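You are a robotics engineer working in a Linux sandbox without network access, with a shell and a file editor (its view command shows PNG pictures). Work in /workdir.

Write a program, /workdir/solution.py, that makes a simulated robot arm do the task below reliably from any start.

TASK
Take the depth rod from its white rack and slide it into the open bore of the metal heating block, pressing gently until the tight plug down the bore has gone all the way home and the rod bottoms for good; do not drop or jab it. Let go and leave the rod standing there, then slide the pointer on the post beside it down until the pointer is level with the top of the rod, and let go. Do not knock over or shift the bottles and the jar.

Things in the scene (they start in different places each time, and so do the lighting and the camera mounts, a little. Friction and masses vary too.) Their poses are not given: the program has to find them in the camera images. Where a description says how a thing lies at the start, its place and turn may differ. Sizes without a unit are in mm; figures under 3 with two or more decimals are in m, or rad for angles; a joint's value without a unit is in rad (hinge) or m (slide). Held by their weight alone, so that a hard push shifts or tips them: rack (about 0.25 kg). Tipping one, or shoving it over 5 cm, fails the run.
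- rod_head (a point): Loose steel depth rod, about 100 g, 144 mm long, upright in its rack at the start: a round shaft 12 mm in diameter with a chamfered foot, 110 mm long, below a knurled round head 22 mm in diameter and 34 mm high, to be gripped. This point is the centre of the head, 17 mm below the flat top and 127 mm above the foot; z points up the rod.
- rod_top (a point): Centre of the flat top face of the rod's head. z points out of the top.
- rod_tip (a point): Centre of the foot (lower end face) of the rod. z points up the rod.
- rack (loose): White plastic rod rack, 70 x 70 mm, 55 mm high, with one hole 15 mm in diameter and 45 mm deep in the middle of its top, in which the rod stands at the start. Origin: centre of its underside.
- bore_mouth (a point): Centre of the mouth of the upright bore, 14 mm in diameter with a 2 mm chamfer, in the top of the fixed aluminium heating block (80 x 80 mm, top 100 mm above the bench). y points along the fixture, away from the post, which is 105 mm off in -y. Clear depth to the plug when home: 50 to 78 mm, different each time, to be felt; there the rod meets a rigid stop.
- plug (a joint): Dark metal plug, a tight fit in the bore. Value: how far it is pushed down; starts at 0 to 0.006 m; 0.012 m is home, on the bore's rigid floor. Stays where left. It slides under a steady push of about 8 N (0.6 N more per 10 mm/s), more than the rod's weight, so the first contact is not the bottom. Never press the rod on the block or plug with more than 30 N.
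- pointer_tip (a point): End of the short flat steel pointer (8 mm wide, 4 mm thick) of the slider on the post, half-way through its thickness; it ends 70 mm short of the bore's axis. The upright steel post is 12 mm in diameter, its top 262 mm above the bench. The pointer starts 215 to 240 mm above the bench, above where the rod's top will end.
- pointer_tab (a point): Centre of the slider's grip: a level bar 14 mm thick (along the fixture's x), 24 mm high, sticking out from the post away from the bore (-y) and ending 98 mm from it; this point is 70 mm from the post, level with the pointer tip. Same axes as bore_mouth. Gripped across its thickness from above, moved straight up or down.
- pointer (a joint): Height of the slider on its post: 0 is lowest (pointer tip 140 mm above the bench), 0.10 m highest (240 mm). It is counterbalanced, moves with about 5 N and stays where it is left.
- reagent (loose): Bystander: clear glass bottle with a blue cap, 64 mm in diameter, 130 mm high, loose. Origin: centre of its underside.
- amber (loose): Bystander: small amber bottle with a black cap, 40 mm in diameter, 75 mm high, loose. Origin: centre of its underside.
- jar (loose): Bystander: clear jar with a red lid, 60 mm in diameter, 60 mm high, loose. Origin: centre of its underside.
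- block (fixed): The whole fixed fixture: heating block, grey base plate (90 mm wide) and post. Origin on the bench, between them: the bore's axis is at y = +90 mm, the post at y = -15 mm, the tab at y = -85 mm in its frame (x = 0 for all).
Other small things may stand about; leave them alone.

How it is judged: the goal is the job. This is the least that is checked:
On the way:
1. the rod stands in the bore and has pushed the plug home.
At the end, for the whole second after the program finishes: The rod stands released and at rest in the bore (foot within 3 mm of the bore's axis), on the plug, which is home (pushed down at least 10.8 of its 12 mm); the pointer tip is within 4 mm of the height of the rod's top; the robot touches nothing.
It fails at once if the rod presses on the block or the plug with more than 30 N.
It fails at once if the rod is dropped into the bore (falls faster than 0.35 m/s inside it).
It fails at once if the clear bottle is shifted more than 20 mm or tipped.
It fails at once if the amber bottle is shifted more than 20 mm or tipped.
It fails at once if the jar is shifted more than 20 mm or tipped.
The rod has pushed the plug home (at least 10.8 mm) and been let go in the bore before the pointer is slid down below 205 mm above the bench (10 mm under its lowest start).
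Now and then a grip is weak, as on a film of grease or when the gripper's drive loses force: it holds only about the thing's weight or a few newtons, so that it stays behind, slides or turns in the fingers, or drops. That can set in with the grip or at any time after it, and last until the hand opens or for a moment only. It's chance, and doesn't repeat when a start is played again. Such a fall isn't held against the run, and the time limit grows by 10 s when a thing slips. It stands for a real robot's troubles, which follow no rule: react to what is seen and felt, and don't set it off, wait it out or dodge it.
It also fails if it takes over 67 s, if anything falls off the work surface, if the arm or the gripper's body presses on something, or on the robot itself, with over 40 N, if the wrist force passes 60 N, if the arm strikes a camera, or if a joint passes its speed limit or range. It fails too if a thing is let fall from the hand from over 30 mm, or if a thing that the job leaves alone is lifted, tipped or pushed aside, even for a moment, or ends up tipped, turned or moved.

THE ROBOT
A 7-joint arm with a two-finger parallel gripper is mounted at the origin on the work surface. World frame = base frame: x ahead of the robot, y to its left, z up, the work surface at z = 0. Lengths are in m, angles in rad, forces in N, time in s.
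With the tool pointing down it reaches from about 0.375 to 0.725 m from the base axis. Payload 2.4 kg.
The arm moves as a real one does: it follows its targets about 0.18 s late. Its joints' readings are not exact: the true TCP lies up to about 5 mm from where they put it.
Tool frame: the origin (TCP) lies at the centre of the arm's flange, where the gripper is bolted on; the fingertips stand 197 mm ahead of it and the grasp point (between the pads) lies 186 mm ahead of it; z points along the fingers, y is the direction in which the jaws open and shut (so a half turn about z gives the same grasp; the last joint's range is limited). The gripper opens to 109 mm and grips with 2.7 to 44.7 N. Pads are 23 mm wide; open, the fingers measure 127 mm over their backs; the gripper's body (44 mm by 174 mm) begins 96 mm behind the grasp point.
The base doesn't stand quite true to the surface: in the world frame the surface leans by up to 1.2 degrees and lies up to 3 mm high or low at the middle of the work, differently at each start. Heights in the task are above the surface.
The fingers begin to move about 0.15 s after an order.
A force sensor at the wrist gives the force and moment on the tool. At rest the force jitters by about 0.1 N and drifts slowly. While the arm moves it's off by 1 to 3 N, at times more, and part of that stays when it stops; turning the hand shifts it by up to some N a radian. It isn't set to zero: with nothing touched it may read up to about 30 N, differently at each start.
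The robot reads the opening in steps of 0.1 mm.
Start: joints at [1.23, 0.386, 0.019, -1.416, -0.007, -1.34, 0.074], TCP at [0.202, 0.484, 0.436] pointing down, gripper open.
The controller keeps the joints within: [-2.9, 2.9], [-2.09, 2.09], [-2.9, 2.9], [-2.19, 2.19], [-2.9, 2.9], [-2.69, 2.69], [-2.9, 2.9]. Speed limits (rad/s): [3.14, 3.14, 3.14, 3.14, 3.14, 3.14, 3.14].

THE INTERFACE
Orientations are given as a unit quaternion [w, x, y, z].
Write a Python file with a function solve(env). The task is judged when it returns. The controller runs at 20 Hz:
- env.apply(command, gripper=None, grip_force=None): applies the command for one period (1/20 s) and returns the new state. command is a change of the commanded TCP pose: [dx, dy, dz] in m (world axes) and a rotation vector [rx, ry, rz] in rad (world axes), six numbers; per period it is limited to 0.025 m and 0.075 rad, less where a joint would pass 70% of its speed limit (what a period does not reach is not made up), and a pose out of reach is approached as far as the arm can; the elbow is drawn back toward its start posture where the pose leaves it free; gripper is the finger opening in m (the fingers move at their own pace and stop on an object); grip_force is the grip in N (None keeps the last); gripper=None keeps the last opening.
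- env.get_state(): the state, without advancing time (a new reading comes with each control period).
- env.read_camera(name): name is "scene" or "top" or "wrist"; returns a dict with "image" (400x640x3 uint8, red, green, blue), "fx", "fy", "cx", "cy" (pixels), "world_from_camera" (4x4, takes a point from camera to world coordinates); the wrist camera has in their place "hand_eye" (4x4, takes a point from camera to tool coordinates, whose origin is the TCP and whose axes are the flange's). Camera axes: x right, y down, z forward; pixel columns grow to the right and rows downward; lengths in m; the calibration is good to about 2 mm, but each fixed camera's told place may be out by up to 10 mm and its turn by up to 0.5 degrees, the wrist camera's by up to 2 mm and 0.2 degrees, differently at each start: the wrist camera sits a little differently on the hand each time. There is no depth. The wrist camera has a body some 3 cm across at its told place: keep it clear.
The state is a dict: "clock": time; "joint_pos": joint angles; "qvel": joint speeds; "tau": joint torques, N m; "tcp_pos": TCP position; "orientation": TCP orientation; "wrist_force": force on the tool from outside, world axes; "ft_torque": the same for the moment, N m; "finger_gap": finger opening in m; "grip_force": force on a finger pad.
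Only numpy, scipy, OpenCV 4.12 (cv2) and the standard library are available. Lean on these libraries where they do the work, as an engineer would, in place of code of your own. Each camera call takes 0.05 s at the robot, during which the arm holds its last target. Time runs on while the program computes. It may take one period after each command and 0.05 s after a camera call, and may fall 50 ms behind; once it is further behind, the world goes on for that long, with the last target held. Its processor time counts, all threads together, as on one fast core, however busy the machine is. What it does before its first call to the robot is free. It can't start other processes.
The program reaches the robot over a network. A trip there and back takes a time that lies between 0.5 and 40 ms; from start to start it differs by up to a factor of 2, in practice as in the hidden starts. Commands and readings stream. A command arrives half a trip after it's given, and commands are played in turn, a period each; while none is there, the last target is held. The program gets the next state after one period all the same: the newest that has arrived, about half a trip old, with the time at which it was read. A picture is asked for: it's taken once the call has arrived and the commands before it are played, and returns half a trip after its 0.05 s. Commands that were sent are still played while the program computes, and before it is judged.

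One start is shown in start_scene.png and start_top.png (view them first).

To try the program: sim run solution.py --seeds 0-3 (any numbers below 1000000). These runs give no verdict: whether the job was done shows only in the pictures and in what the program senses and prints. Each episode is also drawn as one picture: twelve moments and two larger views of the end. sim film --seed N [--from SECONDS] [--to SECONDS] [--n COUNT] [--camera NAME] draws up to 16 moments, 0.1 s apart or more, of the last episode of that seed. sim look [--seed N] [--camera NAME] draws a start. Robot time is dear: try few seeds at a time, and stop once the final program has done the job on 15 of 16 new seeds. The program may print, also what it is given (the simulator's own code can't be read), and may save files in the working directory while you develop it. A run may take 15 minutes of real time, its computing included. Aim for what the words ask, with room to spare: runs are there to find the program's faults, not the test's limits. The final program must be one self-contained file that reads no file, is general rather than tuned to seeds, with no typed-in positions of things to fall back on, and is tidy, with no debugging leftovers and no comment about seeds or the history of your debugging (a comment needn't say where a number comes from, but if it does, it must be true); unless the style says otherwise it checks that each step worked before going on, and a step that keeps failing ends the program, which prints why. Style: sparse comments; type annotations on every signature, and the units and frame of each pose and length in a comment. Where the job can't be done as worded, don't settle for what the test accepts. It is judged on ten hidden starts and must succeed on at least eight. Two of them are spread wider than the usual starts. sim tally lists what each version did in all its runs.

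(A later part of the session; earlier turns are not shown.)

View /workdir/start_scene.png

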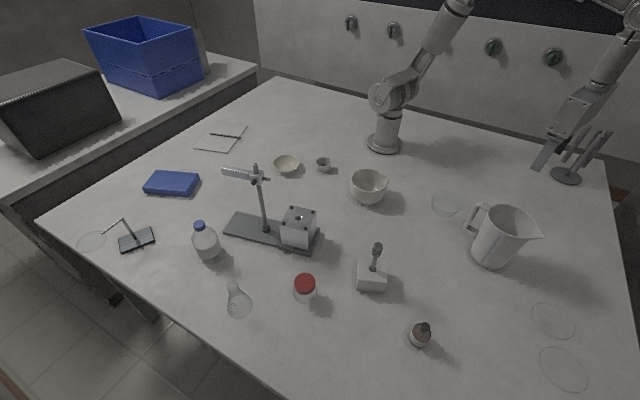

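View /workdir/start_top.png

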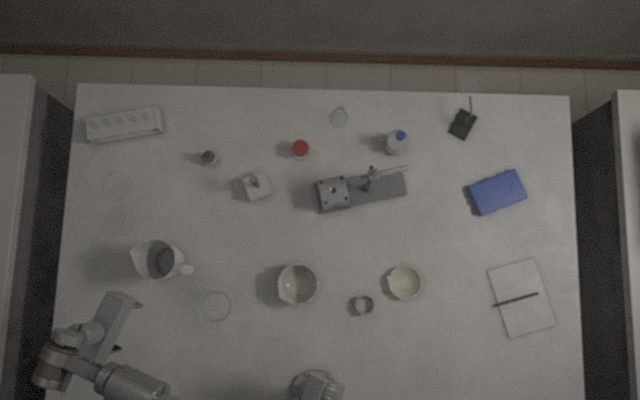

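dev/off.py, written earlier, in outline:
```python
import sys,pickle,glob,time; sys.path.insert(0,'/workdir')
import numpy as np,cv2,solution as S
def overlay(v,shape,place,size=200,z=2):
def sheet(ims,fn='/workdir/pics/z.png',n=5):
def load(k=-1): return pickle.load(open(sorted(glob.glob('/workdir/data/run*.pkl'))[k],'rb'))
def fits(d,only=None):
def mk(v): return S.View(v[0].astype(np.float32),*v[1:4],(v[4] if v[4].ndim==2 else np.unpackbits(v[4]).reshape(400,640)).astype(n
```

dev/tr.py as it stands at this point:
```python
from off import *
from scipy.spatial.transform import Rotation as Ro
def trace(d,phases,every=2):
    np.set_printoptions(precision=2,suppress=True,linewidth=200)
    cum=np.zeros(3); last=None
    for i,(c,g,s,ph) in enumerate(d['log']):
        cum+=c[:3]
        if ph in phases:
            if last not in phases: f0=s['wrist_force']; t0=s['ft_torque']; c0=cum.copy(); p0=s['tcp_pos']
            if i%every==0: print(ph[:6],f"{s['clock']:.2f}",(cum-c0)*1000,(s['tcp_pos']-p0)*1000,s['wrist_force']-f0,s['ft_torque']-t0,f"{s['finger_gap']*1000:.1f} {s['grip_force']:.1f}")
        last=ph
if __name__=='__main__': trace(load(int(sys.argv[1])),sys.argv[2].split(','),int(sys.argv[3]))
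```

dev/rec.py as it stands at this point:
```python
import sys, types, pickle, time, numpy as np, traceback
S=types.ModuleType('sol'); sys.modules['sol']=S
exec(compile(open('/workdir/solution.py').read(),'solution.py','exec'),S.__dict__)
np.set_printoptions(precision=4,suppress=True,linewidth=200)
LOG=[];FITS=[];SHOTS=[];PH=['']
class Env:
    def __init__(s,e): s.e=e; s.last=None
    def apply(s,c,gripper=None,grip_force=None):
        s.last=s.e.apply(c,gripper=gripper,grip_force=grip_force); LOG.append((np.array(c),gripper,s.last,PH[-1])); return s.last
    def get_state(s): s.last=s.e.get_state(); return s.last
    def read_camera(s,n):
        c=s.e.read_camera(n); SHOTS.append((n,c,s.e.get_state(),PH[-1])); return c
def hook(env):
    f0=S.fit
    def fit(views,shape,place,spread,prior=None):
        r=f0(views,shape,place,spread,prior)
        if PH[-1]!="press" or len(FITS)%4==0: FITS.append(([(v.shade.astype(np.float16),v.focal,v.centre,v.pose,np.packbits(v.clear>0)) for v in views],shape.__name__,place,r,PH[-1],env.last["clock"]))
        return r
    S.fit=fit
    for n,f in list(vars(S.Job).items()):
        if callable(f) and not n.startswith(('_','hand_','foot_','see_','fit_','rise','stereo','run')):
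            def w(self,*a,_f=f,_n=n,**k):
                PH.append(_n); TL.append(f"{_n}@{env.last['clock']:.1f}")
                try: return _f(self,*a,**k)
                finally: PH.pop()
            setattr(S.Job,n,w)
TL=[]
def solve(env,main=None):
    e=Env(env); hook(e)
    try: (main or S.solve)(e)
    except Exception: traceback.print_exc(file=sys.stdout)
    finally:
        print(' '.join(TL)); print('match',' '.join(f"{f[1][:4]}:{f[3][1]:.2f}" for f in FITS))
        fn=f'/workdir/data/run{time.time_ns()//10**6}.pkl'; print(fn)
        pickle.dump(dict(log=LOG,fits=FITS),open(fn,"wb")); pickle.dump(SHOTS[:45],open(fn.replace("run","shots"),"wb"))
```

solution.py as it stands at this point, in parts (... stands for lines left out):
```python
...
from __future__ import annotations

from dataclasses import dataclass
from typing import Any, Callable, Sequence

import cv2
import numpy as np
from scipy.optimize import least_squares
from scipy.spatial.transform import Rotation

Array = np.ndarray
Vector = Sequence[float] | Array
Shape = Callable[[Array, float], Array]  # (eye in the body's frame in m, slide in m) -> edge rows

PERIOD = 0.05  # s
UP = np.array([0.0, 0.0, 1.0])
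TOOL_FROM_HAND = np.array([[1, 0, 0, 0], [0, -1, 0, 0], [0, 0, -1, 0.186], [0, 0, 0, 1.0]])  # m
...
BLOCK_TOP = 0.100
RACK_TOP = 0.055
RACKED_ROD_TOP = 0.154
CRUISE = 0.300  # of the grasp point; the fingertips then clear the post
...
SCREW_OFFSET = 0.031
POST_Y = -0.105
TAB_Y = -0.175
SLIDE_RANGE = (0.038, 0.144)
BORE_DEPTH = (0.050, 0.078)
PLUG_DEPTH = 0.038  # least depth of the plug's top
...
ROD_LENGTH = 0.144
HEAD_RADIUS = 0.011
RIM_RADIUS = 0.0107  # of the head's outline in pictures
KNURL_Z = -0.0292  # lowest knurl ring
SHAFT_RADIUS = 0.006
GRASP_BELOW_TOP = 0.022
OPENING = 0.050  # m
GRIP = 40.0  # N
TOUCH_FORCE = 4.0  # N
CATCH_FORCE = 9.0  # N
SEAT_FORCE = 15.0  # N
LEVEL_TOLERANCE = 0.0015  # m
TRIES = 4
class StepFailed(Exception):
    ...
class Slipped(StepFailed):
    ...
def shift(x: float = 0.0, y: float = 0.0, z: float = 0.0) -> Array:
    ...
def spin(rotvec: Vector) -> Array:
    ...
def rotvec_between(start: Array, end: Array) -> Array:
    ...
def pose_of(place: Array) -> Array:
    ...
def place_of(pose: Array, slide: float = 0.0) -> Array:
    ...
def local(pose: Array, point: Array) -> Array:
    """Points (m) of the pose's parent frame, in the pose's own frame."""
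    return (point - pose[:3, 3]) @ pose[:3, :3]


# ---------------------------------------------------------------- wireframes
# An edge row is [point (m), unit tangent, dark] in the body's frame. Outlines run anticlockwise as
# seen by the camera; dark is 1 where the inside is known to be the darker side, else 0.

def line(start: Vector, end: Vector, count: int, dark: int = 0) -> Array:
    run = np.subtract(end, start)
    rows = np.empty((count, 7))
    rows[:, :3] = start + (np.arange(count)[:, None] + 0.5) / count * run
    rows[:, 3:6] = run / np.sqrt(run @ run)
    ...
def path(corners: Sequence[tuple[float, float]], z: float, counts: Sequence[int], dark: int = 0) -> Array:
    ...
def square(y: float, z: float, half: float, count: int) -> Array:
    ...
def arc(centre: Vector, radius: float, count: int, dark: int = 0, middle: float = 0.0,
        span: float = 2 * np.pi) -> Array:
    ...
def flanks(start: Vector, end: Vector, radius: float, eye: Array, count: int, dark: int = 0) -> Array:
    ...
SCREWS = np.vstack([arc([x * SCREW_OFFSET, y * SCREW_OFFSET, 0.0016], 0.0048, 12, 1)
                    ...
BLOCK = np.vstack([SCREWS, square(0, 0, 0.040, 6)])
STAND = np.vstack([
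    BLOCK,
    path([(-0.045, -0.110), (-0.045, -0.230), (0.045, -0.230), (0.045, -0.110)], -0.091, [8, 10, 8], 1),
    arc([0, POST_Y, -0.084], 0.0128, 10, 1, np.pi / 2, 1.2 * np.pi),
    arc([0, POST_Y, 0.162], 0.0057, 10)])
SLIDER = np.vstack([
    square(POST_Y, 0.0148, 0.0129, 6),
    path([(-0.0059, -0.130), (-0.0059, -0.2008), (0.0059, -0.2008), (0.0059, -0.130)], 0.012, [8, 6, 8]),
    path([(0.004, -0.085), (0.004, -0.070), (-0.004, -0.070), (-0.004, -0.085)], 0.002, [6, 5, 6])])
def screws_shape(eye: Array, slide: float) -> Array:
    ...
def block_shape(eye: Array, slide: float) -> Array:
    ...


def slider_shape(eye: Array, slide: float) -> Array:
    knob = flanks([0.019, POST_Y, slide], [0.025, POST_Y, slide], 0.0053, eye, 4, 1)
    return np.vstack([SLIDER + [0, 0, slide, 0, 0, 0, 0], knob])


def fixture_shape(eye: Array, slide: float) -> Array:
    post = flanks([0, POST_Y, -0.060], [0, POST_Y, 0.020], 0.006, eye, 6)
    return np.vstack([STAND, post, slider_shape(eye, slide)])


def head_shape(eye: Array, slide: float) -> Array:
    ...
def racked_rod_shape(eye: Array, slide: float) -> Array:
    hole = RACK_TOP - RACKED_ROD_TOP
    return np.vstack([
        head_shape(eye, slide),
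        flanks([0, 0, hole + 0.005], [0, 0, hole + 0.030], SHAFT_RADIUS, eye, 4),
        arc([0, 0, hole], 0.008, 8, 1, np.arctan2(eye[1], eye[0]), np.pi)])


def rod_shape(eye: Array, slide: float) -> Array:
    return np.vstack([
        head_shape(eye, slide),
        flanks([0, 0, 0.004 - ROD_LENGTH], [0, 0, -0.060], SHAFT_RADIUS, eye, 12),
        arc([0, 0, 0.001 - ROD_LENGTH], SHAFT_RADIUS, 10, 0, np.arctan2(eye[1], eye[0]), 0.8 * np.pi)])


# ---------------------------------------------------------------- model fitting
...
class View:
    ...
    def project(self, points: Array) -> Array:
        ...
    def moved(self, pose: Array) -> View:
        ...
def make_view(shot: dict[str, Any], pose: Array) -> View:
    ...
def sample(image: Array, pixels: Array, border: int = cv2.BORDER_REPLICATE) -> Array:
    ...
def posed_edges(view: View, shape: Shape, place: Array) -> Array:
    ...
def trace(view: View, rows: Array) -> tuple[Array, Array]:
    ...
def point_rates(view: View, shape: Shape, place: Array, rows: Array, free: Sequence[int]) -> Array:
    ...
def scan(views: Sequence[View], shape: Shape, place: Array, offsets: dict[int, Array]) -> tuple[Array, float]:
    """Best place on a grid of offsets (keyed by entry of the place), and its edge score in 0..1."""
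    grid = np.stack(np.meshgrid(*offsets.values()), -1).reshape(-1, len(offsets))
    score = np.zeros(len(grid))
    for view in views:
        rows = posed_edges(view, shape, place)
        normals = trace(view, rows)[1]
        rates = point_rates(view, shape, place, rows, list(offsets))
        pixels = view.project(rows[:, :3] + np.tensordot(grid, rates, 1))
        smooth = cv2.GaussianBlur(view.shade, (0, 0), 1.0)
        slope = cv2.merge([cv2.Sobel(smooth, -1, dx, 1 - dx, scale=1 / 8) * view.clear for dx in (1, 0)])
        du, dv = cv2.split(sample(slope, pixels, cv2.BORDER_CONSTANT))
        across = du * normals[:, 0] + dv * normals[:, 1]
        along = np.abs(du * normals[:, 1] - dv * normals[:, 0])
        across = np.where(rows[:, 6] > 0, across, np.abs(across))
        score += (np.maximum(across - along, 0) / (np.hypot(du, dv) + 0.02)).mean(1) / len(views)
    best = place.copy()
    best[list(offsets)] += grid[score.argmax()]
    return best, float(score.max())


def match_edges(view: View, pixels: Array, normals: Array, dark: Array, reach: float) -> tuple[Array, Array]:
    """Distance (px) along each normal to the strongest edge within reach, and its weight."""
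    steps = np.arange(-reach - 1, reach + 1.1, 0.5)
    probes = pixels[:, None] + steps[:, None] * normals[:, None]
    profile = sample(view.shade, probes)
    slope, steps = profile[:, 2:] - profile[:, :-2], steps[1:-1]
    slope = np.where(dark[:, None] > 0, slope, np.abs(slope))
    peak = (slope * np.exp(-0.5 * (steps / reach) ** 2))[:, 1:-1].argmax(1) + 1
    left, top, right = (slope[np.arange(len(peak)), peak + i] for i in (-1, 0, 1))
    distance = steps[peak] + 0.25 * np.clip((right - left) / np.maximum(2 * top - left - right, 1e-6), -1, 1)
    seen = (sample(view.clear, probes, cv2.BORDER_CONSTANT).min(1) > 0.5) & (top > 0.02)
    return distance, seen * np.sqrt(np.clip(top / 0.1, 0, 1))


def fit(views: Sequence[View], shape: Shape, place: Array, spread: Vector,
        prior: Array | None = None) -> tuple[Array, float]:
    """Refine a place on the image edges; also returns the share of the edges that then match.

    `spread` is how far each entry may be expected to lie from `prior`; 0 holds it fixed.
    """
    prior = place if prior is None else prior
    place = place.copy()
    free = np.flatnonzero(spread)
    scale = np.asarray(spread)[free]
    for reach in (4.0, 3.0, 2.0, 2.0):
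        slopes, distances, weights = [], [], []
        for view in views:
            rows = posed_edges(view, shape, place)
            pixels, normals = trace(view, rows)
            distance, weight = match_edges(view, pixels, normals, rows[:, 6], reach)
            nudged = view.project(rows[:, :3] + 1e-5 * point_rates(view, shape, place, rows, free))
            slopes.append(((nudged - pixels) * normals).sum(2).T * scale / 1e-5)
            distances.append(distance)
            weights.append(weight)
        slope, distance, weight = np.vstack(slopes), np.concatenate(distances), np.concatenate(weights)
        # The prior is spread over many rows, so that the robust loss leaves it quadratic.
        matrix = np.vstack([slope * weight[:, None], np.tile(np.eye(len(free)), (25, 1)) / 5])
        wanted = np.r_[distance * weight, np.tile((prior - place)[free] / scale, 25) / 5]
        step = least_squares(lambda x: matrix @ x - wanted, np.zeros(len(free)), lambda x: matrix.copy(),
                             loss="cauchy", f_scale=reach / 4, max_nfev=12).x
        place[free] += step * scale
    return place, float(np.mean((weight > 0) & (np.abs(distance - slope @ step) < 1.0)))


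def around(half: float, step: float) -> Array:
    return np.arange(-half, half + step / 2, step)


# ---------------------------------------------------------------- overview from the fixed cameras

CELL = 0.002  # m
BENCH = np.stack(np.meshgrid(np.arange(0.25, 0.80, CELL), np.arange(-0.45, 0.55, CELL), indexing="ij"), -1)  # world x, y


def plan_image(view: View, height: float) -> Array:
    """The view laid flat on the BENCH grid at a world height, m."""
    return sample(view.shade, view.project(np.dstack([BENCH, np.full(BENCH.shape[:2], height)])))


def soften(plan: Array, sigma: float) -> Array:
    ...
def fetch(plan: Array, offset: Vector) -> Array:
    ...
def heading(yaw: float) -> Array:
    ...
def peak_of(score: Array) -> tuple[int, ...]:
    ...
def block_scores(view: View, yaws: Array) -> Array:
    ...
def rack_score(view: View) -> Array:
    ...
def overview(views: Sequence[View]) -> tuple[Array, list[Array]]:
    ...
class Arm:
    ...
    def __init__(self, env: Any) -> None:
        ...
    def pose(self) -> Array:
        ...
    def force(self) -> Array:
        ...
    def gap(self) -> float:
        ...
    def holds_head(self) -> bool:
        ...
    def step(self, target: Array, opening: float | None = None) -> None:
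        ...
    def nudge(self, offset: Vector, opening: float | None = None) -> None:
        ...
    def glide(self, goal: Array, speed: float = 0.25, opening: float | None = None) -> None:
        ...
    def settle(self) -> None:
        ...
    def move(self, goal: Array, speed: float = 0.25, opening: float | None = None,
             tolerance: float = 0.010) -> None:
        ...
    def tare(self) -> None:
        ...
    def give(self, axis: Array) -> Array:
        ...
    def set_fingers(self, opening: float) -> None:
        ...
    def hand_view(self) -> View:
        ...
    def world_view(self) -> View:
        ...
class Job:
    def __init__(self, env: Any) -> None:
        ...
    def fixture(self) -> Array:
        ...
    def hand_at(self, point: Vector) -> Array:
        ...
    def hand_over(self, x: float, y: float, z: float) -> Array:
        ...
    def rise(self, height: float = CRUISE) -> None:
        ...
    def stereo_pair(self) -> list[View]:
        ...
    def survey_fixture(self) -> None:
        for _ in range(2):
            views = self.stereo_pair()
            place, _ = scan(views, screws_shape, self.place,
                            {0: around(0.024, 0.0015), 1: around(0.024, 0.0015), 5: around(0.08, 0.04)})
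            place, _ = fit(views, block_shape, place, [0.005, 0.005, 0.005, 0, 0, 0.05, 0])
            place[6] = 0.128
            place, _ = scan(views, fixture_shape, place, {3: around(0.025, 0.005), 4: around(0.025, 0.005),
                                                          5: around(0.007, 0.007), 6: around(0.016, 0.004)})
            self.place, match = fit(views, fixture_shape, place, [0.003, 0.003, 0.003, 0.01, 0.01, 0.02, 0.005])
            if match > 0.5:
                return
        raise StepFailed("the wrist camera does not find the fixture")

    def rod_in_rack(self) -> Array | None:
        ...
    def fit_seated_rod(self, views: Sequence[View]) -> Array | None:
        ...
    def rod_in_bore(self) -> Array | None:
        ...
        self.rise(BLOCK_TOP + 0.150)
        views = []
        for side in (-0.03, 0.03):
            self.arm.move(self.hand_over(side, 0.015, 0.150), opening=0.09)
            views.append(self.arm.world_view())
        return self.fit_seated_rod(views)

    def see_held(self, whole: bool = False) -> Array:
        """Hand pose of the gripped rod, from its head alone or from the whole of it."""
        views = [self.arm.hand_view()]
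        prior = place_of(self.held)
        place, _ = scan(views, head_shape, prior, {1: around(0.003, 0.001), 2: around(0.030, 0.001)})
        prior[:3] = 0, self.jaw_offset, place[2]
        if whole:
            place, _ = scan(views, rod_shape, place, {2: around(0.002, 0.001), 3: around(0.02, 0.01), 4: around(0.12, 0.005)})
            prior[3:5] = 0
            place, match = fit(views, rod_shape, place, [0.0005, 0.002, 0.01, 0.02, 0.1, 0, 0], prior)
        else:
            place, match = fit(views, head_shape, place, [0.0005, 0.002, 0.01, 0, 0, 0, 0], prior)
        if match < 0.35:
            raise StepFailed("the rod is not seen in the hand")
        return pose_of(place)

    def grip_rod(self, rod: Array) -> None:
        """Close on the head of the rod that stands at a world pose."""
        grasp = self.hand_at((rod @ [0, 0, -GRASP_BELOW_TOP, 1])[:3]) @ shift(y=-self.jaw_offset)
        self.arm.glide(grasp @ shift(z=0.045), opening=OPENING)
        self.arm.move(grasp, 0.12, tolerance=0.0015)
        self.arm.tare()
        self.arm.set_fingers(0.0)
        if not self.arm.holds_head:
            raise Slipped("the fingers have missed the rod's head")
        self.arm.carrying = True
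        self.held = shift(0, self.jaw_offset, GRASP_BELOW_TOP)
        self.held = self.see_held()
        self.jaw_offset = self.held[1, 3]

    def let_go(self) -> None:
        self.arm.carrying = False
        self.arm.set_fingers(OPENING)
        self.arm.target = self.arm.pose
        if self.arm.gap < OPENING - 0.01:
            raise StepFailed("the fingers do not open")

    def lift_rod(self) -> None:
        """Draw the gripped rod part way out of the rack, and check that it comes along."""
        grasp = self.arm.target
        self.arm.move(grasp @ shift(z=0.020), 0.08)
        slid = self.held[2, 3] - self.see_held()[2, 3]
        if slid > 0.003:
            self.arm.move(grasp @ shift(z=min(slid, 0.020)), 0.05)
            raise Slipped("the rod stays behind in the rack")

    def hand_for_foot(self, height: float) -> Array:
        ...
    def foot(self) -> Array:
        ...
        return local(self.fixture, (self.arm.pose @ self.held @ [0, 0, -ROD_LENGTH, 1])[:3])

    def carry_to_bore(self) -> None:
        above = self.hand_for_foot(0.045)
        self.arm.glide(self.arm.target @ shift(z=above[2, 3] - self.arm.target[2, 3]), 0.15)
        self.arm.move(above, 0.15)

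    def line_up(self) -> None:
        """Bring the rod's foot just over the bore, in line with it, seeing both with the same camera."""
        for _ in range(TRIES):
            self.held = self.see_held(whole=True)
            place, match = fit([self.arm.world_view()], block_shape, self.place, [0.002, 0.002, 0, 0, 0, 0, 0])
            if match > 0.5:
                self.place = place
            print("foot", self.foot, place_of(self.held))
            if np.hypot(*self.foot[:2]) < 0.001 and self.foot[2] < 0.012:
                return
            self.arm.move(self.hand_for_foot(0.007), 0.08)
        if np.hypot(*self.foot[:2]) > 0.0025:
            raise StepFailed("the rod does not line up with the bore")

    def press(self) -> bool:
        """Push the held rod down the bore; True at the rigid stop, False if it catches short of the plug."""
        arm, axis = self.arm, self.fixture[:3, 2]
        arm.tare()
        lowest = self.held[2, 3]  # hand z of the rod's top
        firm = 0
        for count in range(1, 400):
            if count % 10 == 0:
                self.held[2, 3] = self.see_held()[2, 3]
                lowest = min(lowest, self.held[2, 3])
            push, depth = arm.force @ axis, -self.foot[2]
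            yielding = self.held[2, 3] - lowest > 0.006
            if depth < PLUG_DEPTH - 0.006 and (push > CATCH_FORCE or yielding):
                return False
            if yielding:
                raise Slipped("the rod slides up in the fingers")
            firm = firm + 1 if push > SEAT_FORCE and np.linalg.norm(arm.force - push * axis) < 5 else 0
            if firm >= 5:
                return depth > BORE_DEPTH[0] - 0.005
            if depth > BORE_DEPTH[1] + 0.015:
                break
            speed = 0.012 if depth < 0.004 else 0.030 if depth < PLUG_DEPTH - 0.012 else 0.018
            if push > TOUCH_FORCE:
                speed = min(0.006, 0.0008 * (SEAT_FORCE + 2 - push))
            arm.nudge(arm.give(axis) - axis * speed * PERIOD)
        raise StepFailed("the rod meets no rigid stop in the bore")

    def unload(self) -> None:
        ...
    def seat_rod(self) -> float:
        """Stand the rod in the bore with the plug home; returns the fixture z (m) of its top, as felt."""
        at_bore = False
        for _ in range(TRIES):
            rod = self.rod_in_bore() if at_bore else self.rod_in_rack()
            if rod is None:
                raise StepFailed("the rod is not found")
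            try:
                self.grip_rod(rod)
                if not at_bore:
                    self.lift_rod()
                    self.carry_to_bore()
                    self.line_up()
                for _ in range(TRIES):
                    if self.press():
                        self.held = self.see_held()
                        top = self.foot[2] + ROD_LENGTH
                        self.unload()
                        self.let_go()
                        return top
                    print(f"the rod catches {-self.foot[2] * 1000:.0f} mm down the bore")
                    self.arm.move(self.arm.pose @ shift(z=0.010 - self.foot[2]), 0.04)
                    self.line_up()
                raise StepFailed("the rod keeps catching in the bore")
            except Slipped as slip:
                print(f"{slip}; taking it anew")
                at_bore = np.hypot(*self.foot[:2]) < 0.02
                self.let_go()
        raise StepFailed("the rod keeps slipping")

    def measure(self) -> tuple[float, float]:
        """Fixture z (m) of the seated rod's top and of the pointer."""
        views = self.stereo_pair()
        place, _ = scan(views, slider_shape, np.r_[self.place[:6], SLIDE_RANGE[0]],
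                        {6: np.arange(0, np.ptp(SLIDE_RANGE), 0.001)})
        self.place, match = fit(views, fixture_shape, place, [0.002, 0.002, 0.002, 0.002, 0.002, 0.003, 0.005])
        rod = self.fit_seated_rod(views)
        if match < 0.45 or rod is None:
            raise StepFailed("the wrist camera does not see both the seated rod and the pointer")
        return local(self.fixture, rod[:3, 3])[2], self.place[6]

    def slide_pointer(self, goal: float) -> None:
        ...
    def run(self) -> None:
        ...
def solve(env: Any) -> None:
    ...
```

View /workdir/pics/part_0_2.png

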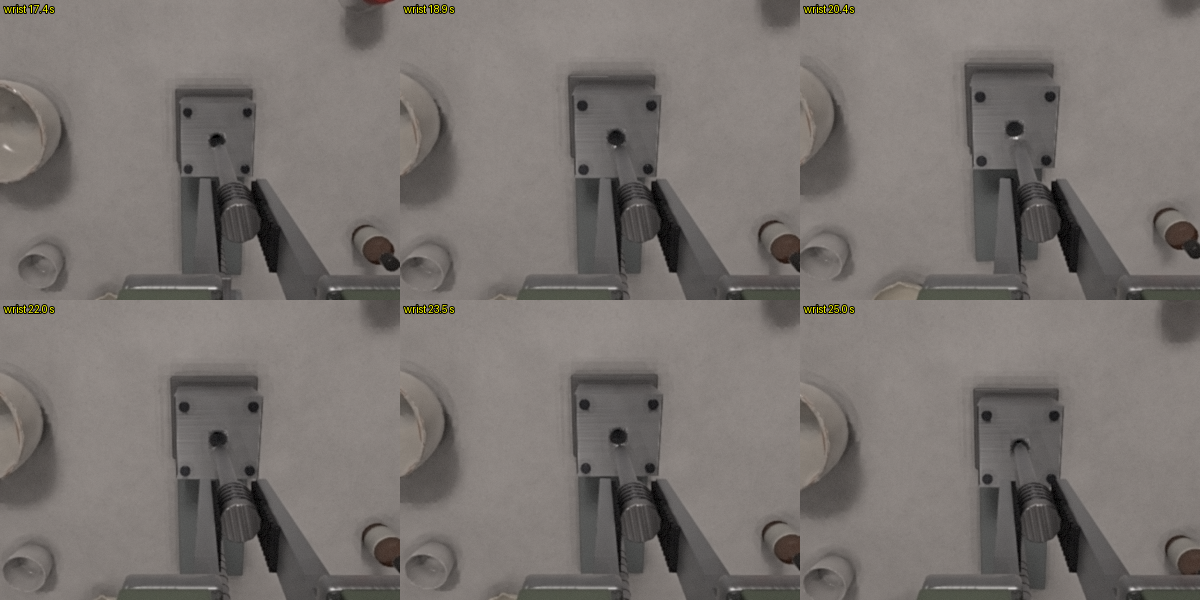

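```bash
cd /workdir; python3 - <<'E'
s=open('solution.py').read()
def R(a,b,n=1):
    global s
    assert a in s,a
    s=s.replace(a,b) if n==0 else s.replace(a,b,n)
R("# seen by the camera; dark is 1 where the inside is known to be the darker side, else 0.","# seen by the camera; dark is 1 where the inside is the darker side, -1 the lighter, 0 either.")
R("np.where(rows[:, 6] > 0, across, np.abs(across))","np.where(rows[:, 6] == 0, np.abs(across), across * rows[:, 6])")
R("np.where(dark[:, None] > 0, slope, np.abs(slope))","np.where(dark[:, None] == 0, np.abs(slope), slope * dark[:, None])")
R('''def rod_shape(eye: Array, slide: float) -> Array:
''','''def rod_shape(eye: Array, slide: float) -> Array:
    """The whole rod, its foot seen against the dark of the bore."""
''')
R("SHAFT_RADIUS, 10, 0, np.arctan2(eye[1], eye[0]), 0.8 * np.pi)","SHAFT_RADIUS, 16, -1, np.arctan2(eye[1], eye[0]), 0.8 * np.pi)")
a=s.index('def fit(');b=s.index('def around')
s=s[:a]+'''def fit(views: Sequence[View], shape: Shape, place: Array, spread: Vector,
        prior: Array | None = None, sway: float = 0.0) -> tuple[Array, float]:
    """Refine a place on the image edges; also returns the share of the edges that then match.

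    `spread` is how far each entry may be expected to lie from `prior`; 0 holds it fixed.
    `sway` (m) is how far each view's x and y may be out; the views are corrected in place.
    """
    prior = place if prior is None else prior
    place = place.copy()
    free = np.flatnonzero(spread)
    scale = np.asarray(spread)[free]
    swayed = np.zeros((len(views), 2))  # in units of sway
    for reach in (4.0, 3.0, 2.0, 2.0):
        slopes, sways, distances, weights = [], [], [], []
        for view in views:
            rows = posed_edges(view, shape, place)
            pixels, normals = trace(view, rows)
            distance, weight = match_edges(view, pixels, normals, rows[:, 6], reach)
            rates = np.r_[point_rates(view, shape, place, rows, free), np.tile(-np.eye(3)[:2, None], (len(rows), 1))]
            slope = ((view.project(rows[:, :3] + 1e-5 * rates) - pixels) * normals).sum(2).T / 1e-5
            slopes.append(slope[:, :-2] * scale)
            sways.append(slope[:, -2:] * sway)
            distances.append(distance)
            weights.append(weight)
        slope = np.c_[np.vstack(slopes), block_diag(*sways)]
        distance, weight = np.concatenate(distances), np.concatenate(weights)
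        # The prior is spread over many rows, so that the robust loss leaves it quadratic.
        pull = np.r_[(prior - place)[free] / scale, -swayed.ravel()]
        matrix = np.vstack([slope * weight[:, None], np.tile(np.eye(len(pull)), (25, 1)) / 5])
        wanted = np.r_[distance * weight, np.tile(pull, 25) / 5]
        step = least_squares(lambda x: matrix @ x - wanted, 0 * pull, lambda x: matrix.copy(),
                             loss="cauchy", f_scale=reach / 4, max_nfev=12).x
        place[free] += step[:len(free)] * scale
        moves = step[len(free):].reshape(-1, 2)
        swayed += moves
        for view, move in zip(views, moves):
            view.pose = shift(*move * sway) @ view.pose
    return place, float(np.mean((weight > 0) & (np.abs(distance - slope @ step) < 1.0)))


'''+s[b:]
R("from scipy.optimize","from scipy.linalg import block_diag\nfrom scipy.optimize")
R("[0.003, 0.003, 0.003, 0.01, 0.01, 0.02, 0.005])","[0.003, 0.003, 0.003, 0.01, 0.01, 0.02, 0.005], sway=SWAY)")
R("[0.002, 0.002, 0.002, 0.002, 0.002, 0.003, 0.005])","[0.002, 0.002, 0.002, 0.002, 0.002, 0.003, 0.005], sway=SWAY)")
R("TRIES = 4","SWAY = 0.0005  # m, play of the hand that the joint readings miss\nTRIES = 4")
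a=s.index('    def see_held');b=s.index('    def let_go')
s=s[:a]+'''    def track_head(self) -> float:
        """Update the gripped rod's hand pose for sliding along the fingers; returns the slide, m, up positive."""
        views = [self.arm.hand_view()]
        place, _ = scan(views, head_shape, place_of(self.held), {2: around(0.030, 0.001)})
        place, match = fit(views, head_shape, place, [0, 0.0005, 0.005, 0, 0, 0, 0])
        if match < 0.3:
            raise StepFailed("the rod's head is not seen in the hand")
        slid = place[2] - self.held[2, 3]
        self.held[2, 3] = place[2]
        return slid

    def grip_rod(self, rod: Array) -> None:
        """Close on the head of the rod that stands at a world pose."""
        grasp = self.hand_at((rod @ [0, 0, -GRASP_BELOW_TOP, 1])[:3]) @ shift(y=-self.jaw_offset)
        self.arm.glide(grasp @ shift(z=0.045), opening=OPENING)
        self.arm.move(grasp, 0.12, tolerance=0.0015)
        self.arm.tare()
        self.arm.set_fingers(0.0)
        if not self.arm.holds_head:
            raise Slipped("the fingers have missed the rod's head")
        self.arm.carrying = True
        views = [self.arm.hand_view()]
        prior = np.r_[local(self.arm.pose, rod[:3, 3]), 0, 0, 0, 0]
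        prior[1] = self.jaw_offset
        place, _ = scan(views, head_shape, prior, {1: around(0.003, 0.001), 2: around(0.008, 0.001)})
        place, _ = fit(views, head_shape, place, [0.001, 0.002, 0.001, 0, 0, 0, 0], prior)
        self.held, self.jaw_offset = pose_of(place), place[1]

'''+s[b:]
R("slid = self.held[2, 3] - self.see_held()[2, 3]","slid = -self.track_head()")
a=s.index('    def line_up');b=s.index('    def press')
s=s[:a]+'''    def line_up(self) -> None:
        """Bring the rod's foot just over the bore, in line with it, seeing both with the same camera."""
        self.track_head()
        views = []
        for height in (0.026, 0.016, 0.007):
            self.arm.glide(self.hand_for_foot(height), 0.10)
            for _ in range(3):
                self.arm.step(self.arm.target)
            views.append(self.arm.hand_view())
        self.arm.settle()
        prior = place_of(self.held)
        place, _ = scan(views, rod_shape, prior, {3: around(0.02, 0.005), 4: around(0.08, 0.005)})
        place, match = fit(views, rod_shape, place, [0.0003, 0.001, 0.001, 0.02, 0.05, 0, 0], prior)
        if match > 0.35:
            self.held = pose_of(place)
        place, match = fit([self.arm.world_view()], block_shape, self.place, [0.002, 0.002, 0, 0, 0, 0, 0])
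        if match > 0.5:
            self.place = place
        print("foot", self.foot, place_of(self.held))
        if np.hypot(*self.foot[:2]) > 0.0007:
            self.arm.move(self.hand_for_foot(0.007), 0.08, tolerance=0.001)

'''+s[b:]
R("self.held[2, 3] = self.see_held()[2, 3]\n","self.track_head()\n")
R("self.held = self.see_held()\n","self.track_head()\n")
R("self.arm.pose @ shift(z=0.010 - self.foot[2]), 0.04","self.arm.pose @ shift(z=0.020 - self.foot[2]), 0.05")
open('solution.py','w').write(s)
r=open('dev/rec.py').read().replace("'see_'","'track_'").replace("prior=None):","prior=None,sway=0.):").replace("r=f0(views,shape,place,spread,prior)","P0=[v.pose for v in views]; r=f0(views,shape,place,spread,prior,sway)").replace("v.pose,np.packbits(v.clear>0)) for v in views","v.pose,np.packbits(v.clear>0),p) for v,p in zip(views,P0)")
open('dev/rec.py','w').write(r)
E
cd dev; cat > t3.py <<'E'
from off import *
for n in (9197,4633,5465):
    for vs,sh,p0,(p,m),ph,t in ld(n)['fits']:
        if ph=='measure' and sh=='fixture_shape':
          out=[]
          for sway in (0,.0005,.002):
            V=[mk(v) for v in vs]; P=[v.pose for v in V]
            q,m=S.fit(V,S.fixture_shape,p0,[0.002, 0.002, 0.002, 0.002, 0.002, 0.003, 0.005],sway=sway); F=S.pose_of(q)
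            r,_=S.scan(V,S.head_shape,S.place_of(F@S.shift(z=.085)),{0:S.around(.005,.001),1:S.around(.005,.001),2:S.around(.028,.002)})
            r,m2=S.fit(V,S.head_shape,r,[0.003, 0.003, 0.005, 0.01, 0.01, 0, 0])
            out+=[q[2]*1e3,S.local(F,r[:3])[2]*1e3,q[6]*1e3,((V[0].pose-P[0])-(V[1].pose-P[1]))[0,3]*1e3]
          print(np.round(out,1).reshape(3,4).tolist())
E
python3 t3.py
```

```text
[[100.1, 85.8, 122.3, 0.0], [99.7, 85.7, 122.2, 0.1], [99.7, 85.0, 122.2, 0.1]]
[[99.6, 84.4, 86.2, 0.0], [99.3, 83.6, 86.1, 0.3], [99.3, 83.5, 86.1, 0.3]]
[[99.5, 84.7, 84.4, 0.0], [99.1, 83.0, 84.0, 0.5], [99.0, 83.4, 84.0, 0.6]]
[[93.7, 79.1, 116.0, 0.0], [93.5, 78.5, 116.4, 0.0], [93.4, 78.6, 116.5, 0.0]]
[[93.8, 76.6, 79.0, 0.0], [93.5, 76.7, 79.1, 0.2], [93.5, 76.6, 79.2, 0.2]]
[[93.8, 76.9, 77.4, 0.0], [93.7, 76.9, 77.6, 0.2], [93.6, 76.9, 77.7, 0.2]]
[[96.3, 77.6, 140.2, 0.0], [96.6, 77.4, 140.0, 0.1], [96.5, 77.5, 140.0, 0.1]]
[[96.3, 77.9, 76.9, 0.0], [96.6, 77.7, 76.8, 0.2], [96.6, 77.8, 76.8, 0.2]]
```

```bash
cd /workdir/dev; cat > t4.py <<'E'
from off import *
import tr
ims=[]
for n in (9197,4633):
    for vs,sh,p0,(p,m),ph,t in ld(n)['fits']:
        if ph=='measure' and sh=='head_shape':
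          for v in map(mk,vs):
            print(n,t,v.pose[:3,3]*1e3)
            im=overlay(v,S.head_shape,p); r=S.posed_edges(v,S.head_shape,p); u,nn=S.trace(v,r); c=u[:28].mean(0)
            g=np.clip((np.exp(v.shade)-20-50)*3,0,255).astype(np.uint8); z=6
            im=cv2.cvtColor(cv2.warpAffine(g,np.array([[z,0,160-z*c[0]],[0,z,160-z*c[1]]]),(320,320),flags=cv2.INTER_CUBIC),8)
            d,w=S.match_edges(v,u,nn,r[:,6],2)
            for a,b in zip((u-c)*z+160,(u+d[:,None]*nn-c)*z+160): cv2.circle(im,tuple(a.round().astype(int)),1,(0,0,255),-1); cv2.circle(im,tuple(b.round().astype(int)),1,(0,255,0),-1)
            ims.append(im)
sheet(ims,n=6)
tr.trace(ld(9197),['press','unload'],4)
E
python3 t4.py
```

View /workdir/pics/z.png

```text
9197 30.475 [462.6724  62.1624 464.2175]
9197 30.475 [358.3885  26.639  465.8795]
9197 39.5167 [463.1421  62.5747 465.279 ]
9197 39.5167 [358.7032  28.5243 467.0503]
9197 47.825 [463.1328  62.2287 465.328 ]
9197 47.825 [358.7967  28.0792 466.6158]
4633 28.2833 [493.2573  21.5005 460.3396]
4633 28.2833 [383.7083  15.5058 458.3364]
4633 37.2583 [493.481   22.0153 460.0309]
4633 37.2583 [383.8964  15.9873 458.255 ]
4633 45.5583 [493.486   22.1455 460.2684]
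4633 45.5583 [383.857   16.1837 458.3601]
press 19.74 [0. 0. 0.] [ 0.13 -0.01 -0.26] [-0.22  0.06  0.19] [ 0.    0.01 -0.  ] 21.2 40.0
press 19.94 [-0.04 -0.01 -2.4 ] [ 0.28  0.04 -0.52] [-0.22  0.24 -0.03] [-0.    0.02  0.01] 21.2 40.0
press 20.14 [-0.08 -0.02 -4.8 ] [ 0.8   0.16 -1.98] [-0.34  0.45  0.24] [0.01 0.01 0.  ] 21.2 40.0
press 20.43 [-0.13 -0.02 -7.2 ] [ 0.27  0.04 -5.45] [ 0.36  0.75 -0.34] [ 0.01  0.   -0.  ] 21.2 40.0
press 20.62 [-0.17 -0.03 -9.6 ] [ 0.12 -0.05 -7.56] [-0.2  -0.36  0.  ] [-0.05  0.02 -0.  ] 21.2 40.0
press 20.91 [ -0.21  -0.04 -12.  ] [  0.02  -0.06 -10.91] [-0.4  -0.26 -0.07] [-0.07  0.01 -0.  ] 21.2 40.0
press 21.11 [ -0.27  -0.05 -15.3 ] [ -0.02  -0.06 -12.54] [-0.07 -0.    0.23] [-0.09  0.01  0.  ] 21.2 40.0
press 21.31 [ -0.37  -0.07 -21.3 ] [ -0.09  -0.05 -16.04] [-0.12  0.13  0.27] [-0.09  0.01  0.01] 21.2 40.0
press 21.59 [ -0.48  -0.09 -27.3 ] [ -0.17  -0.26 -22.82] [0.01 0.18 0.43] [-0.08  0.01 -0.01] 21.2 40.0
press 21.79 [ -0.58  -0.11 -33.29] [ -0.27  -0.25 -27.79] [0.25 0.59 0.33] [-0.08  0.01 -0.  ] 21.2 40.0
press 22.07 [ -0.68  -0.13 -38.69] [ -0.45  -0.34 -35.99] [0.31 0.25 0.16] [-0.07  0.01 -0.01] 21.2 40.0
press 22.27 [ -0.74  -0.14 -42.29] [ -0.58  -0.23 -39.18] [ 0.44 -0.1   0.53] [-0.08  0.02  0.  ] 21.2 40.0
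press 22.48 [ -0.8   -0.15 -45.89] [ -0.64  -0.29 -42.67] [0.18 0.26 0.39] [-0.08  0.01 -0.01] 21.2 40.0
press 22.76 [ -0.87  -0.17 -49.49] [ -0.64  -0.42 -46.95] [-0.05  0.04  0.62] [-0.09  0.02  0.  ] 21.2 40.0
press 22.96 [ -0.93  -0.18 -53.09] [ -0.66  -0.47 -49.95] [-0.06  0.52  0.76] [-0.08  0.03 -0.01] 21.2 40.0
press 23.24 [ -0.98  -0.19 -56.09] [ -0.59  -0.62 -53.95] [-1.03 -0.04  8.8 ] [-0.14  0.41  0.  ] 21.2 40.0
press 23.44 [ -1.02  -0.19 -57.29] [ -0.64  -0.8  -55.13] [-1.38  0.05  8.56] [-0.11  0.49  0.  ] 21.2 40.0
press 23.64 [ -1.04  -0.2  -58.49] [ -0.68  -0.79 -56.34] [-1.62  0.11  8.83] [-0.12  0.49 -0.  ] 21.2 40.0
press 23.93 [ -1.07  -0.2  -59.69] [ -0.72  -0.81 -57.79] [-1.32 -0.02  8.66] [-0.13  0.49 -0.  ] 21.2 40.0
press 24.12 [ -1.09  -0.2  -60.89] [ -0.74  -0.81 -58.78] [-1.39 -0.22  8.9 ] [-0.13  0.48 -0.01] 21.2 40.0
press 24.41 [ -1.12  -0.21 -62.09] [ -0.76  -0.86 -60.42] [-1.49  0.15  8.54] [-0.12  0.48  0.  ] 21.2 40.0
press 24.61 [ -1.15  -0.21 -63.29] [ -0.79  -0.87 -61.25] [-1.25  0.06  8.89] [-0.12  0.49 -0.  ] 21.2 40.0
press 24.81 [ -1.17  -0.21 -64.49] [ -0.8   -0.9  -62.36] [-1.15  0.2   8.89] [-0.13  0.49  0.  ] 21.2 40.0
press 25.09 [ -1.23  -0.22 -65.45] [ -0.77  -1.03 -63.17] [-1.61 -0.18 13.09] [-0.14  0.69 -0.  ] 21.2 40.0
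press 25.29 [ -1.32  -0.22 -65.97] [ -0.75  -1.1  -63.46] [-2.09  0.2  15.51] [-0.1   0.82  0.  ] 21.2 40.0
press 25.57 [ -1.49  -0.21 -66.13] [ -0.81  -1.08 -63.69] [-2.55  0.27 17.24] [-0.08  0.91 -0.01] 21.2 40.1
unload 25.86 [ -1.51  -0.2  -64.34] [ -0.88  -0.56 -63.7 ] [-2.5   0.15 16.51] [-0.12  0.89 -0.  ] 21.2 40.0
unload 26.06 [ -1.6   -0.19 -64.34] [ -1.03  -0.25 -63.69] [-0.77  0.13 15.64] [-0.08  0.54 -0.  ] 21.2 40.0
```

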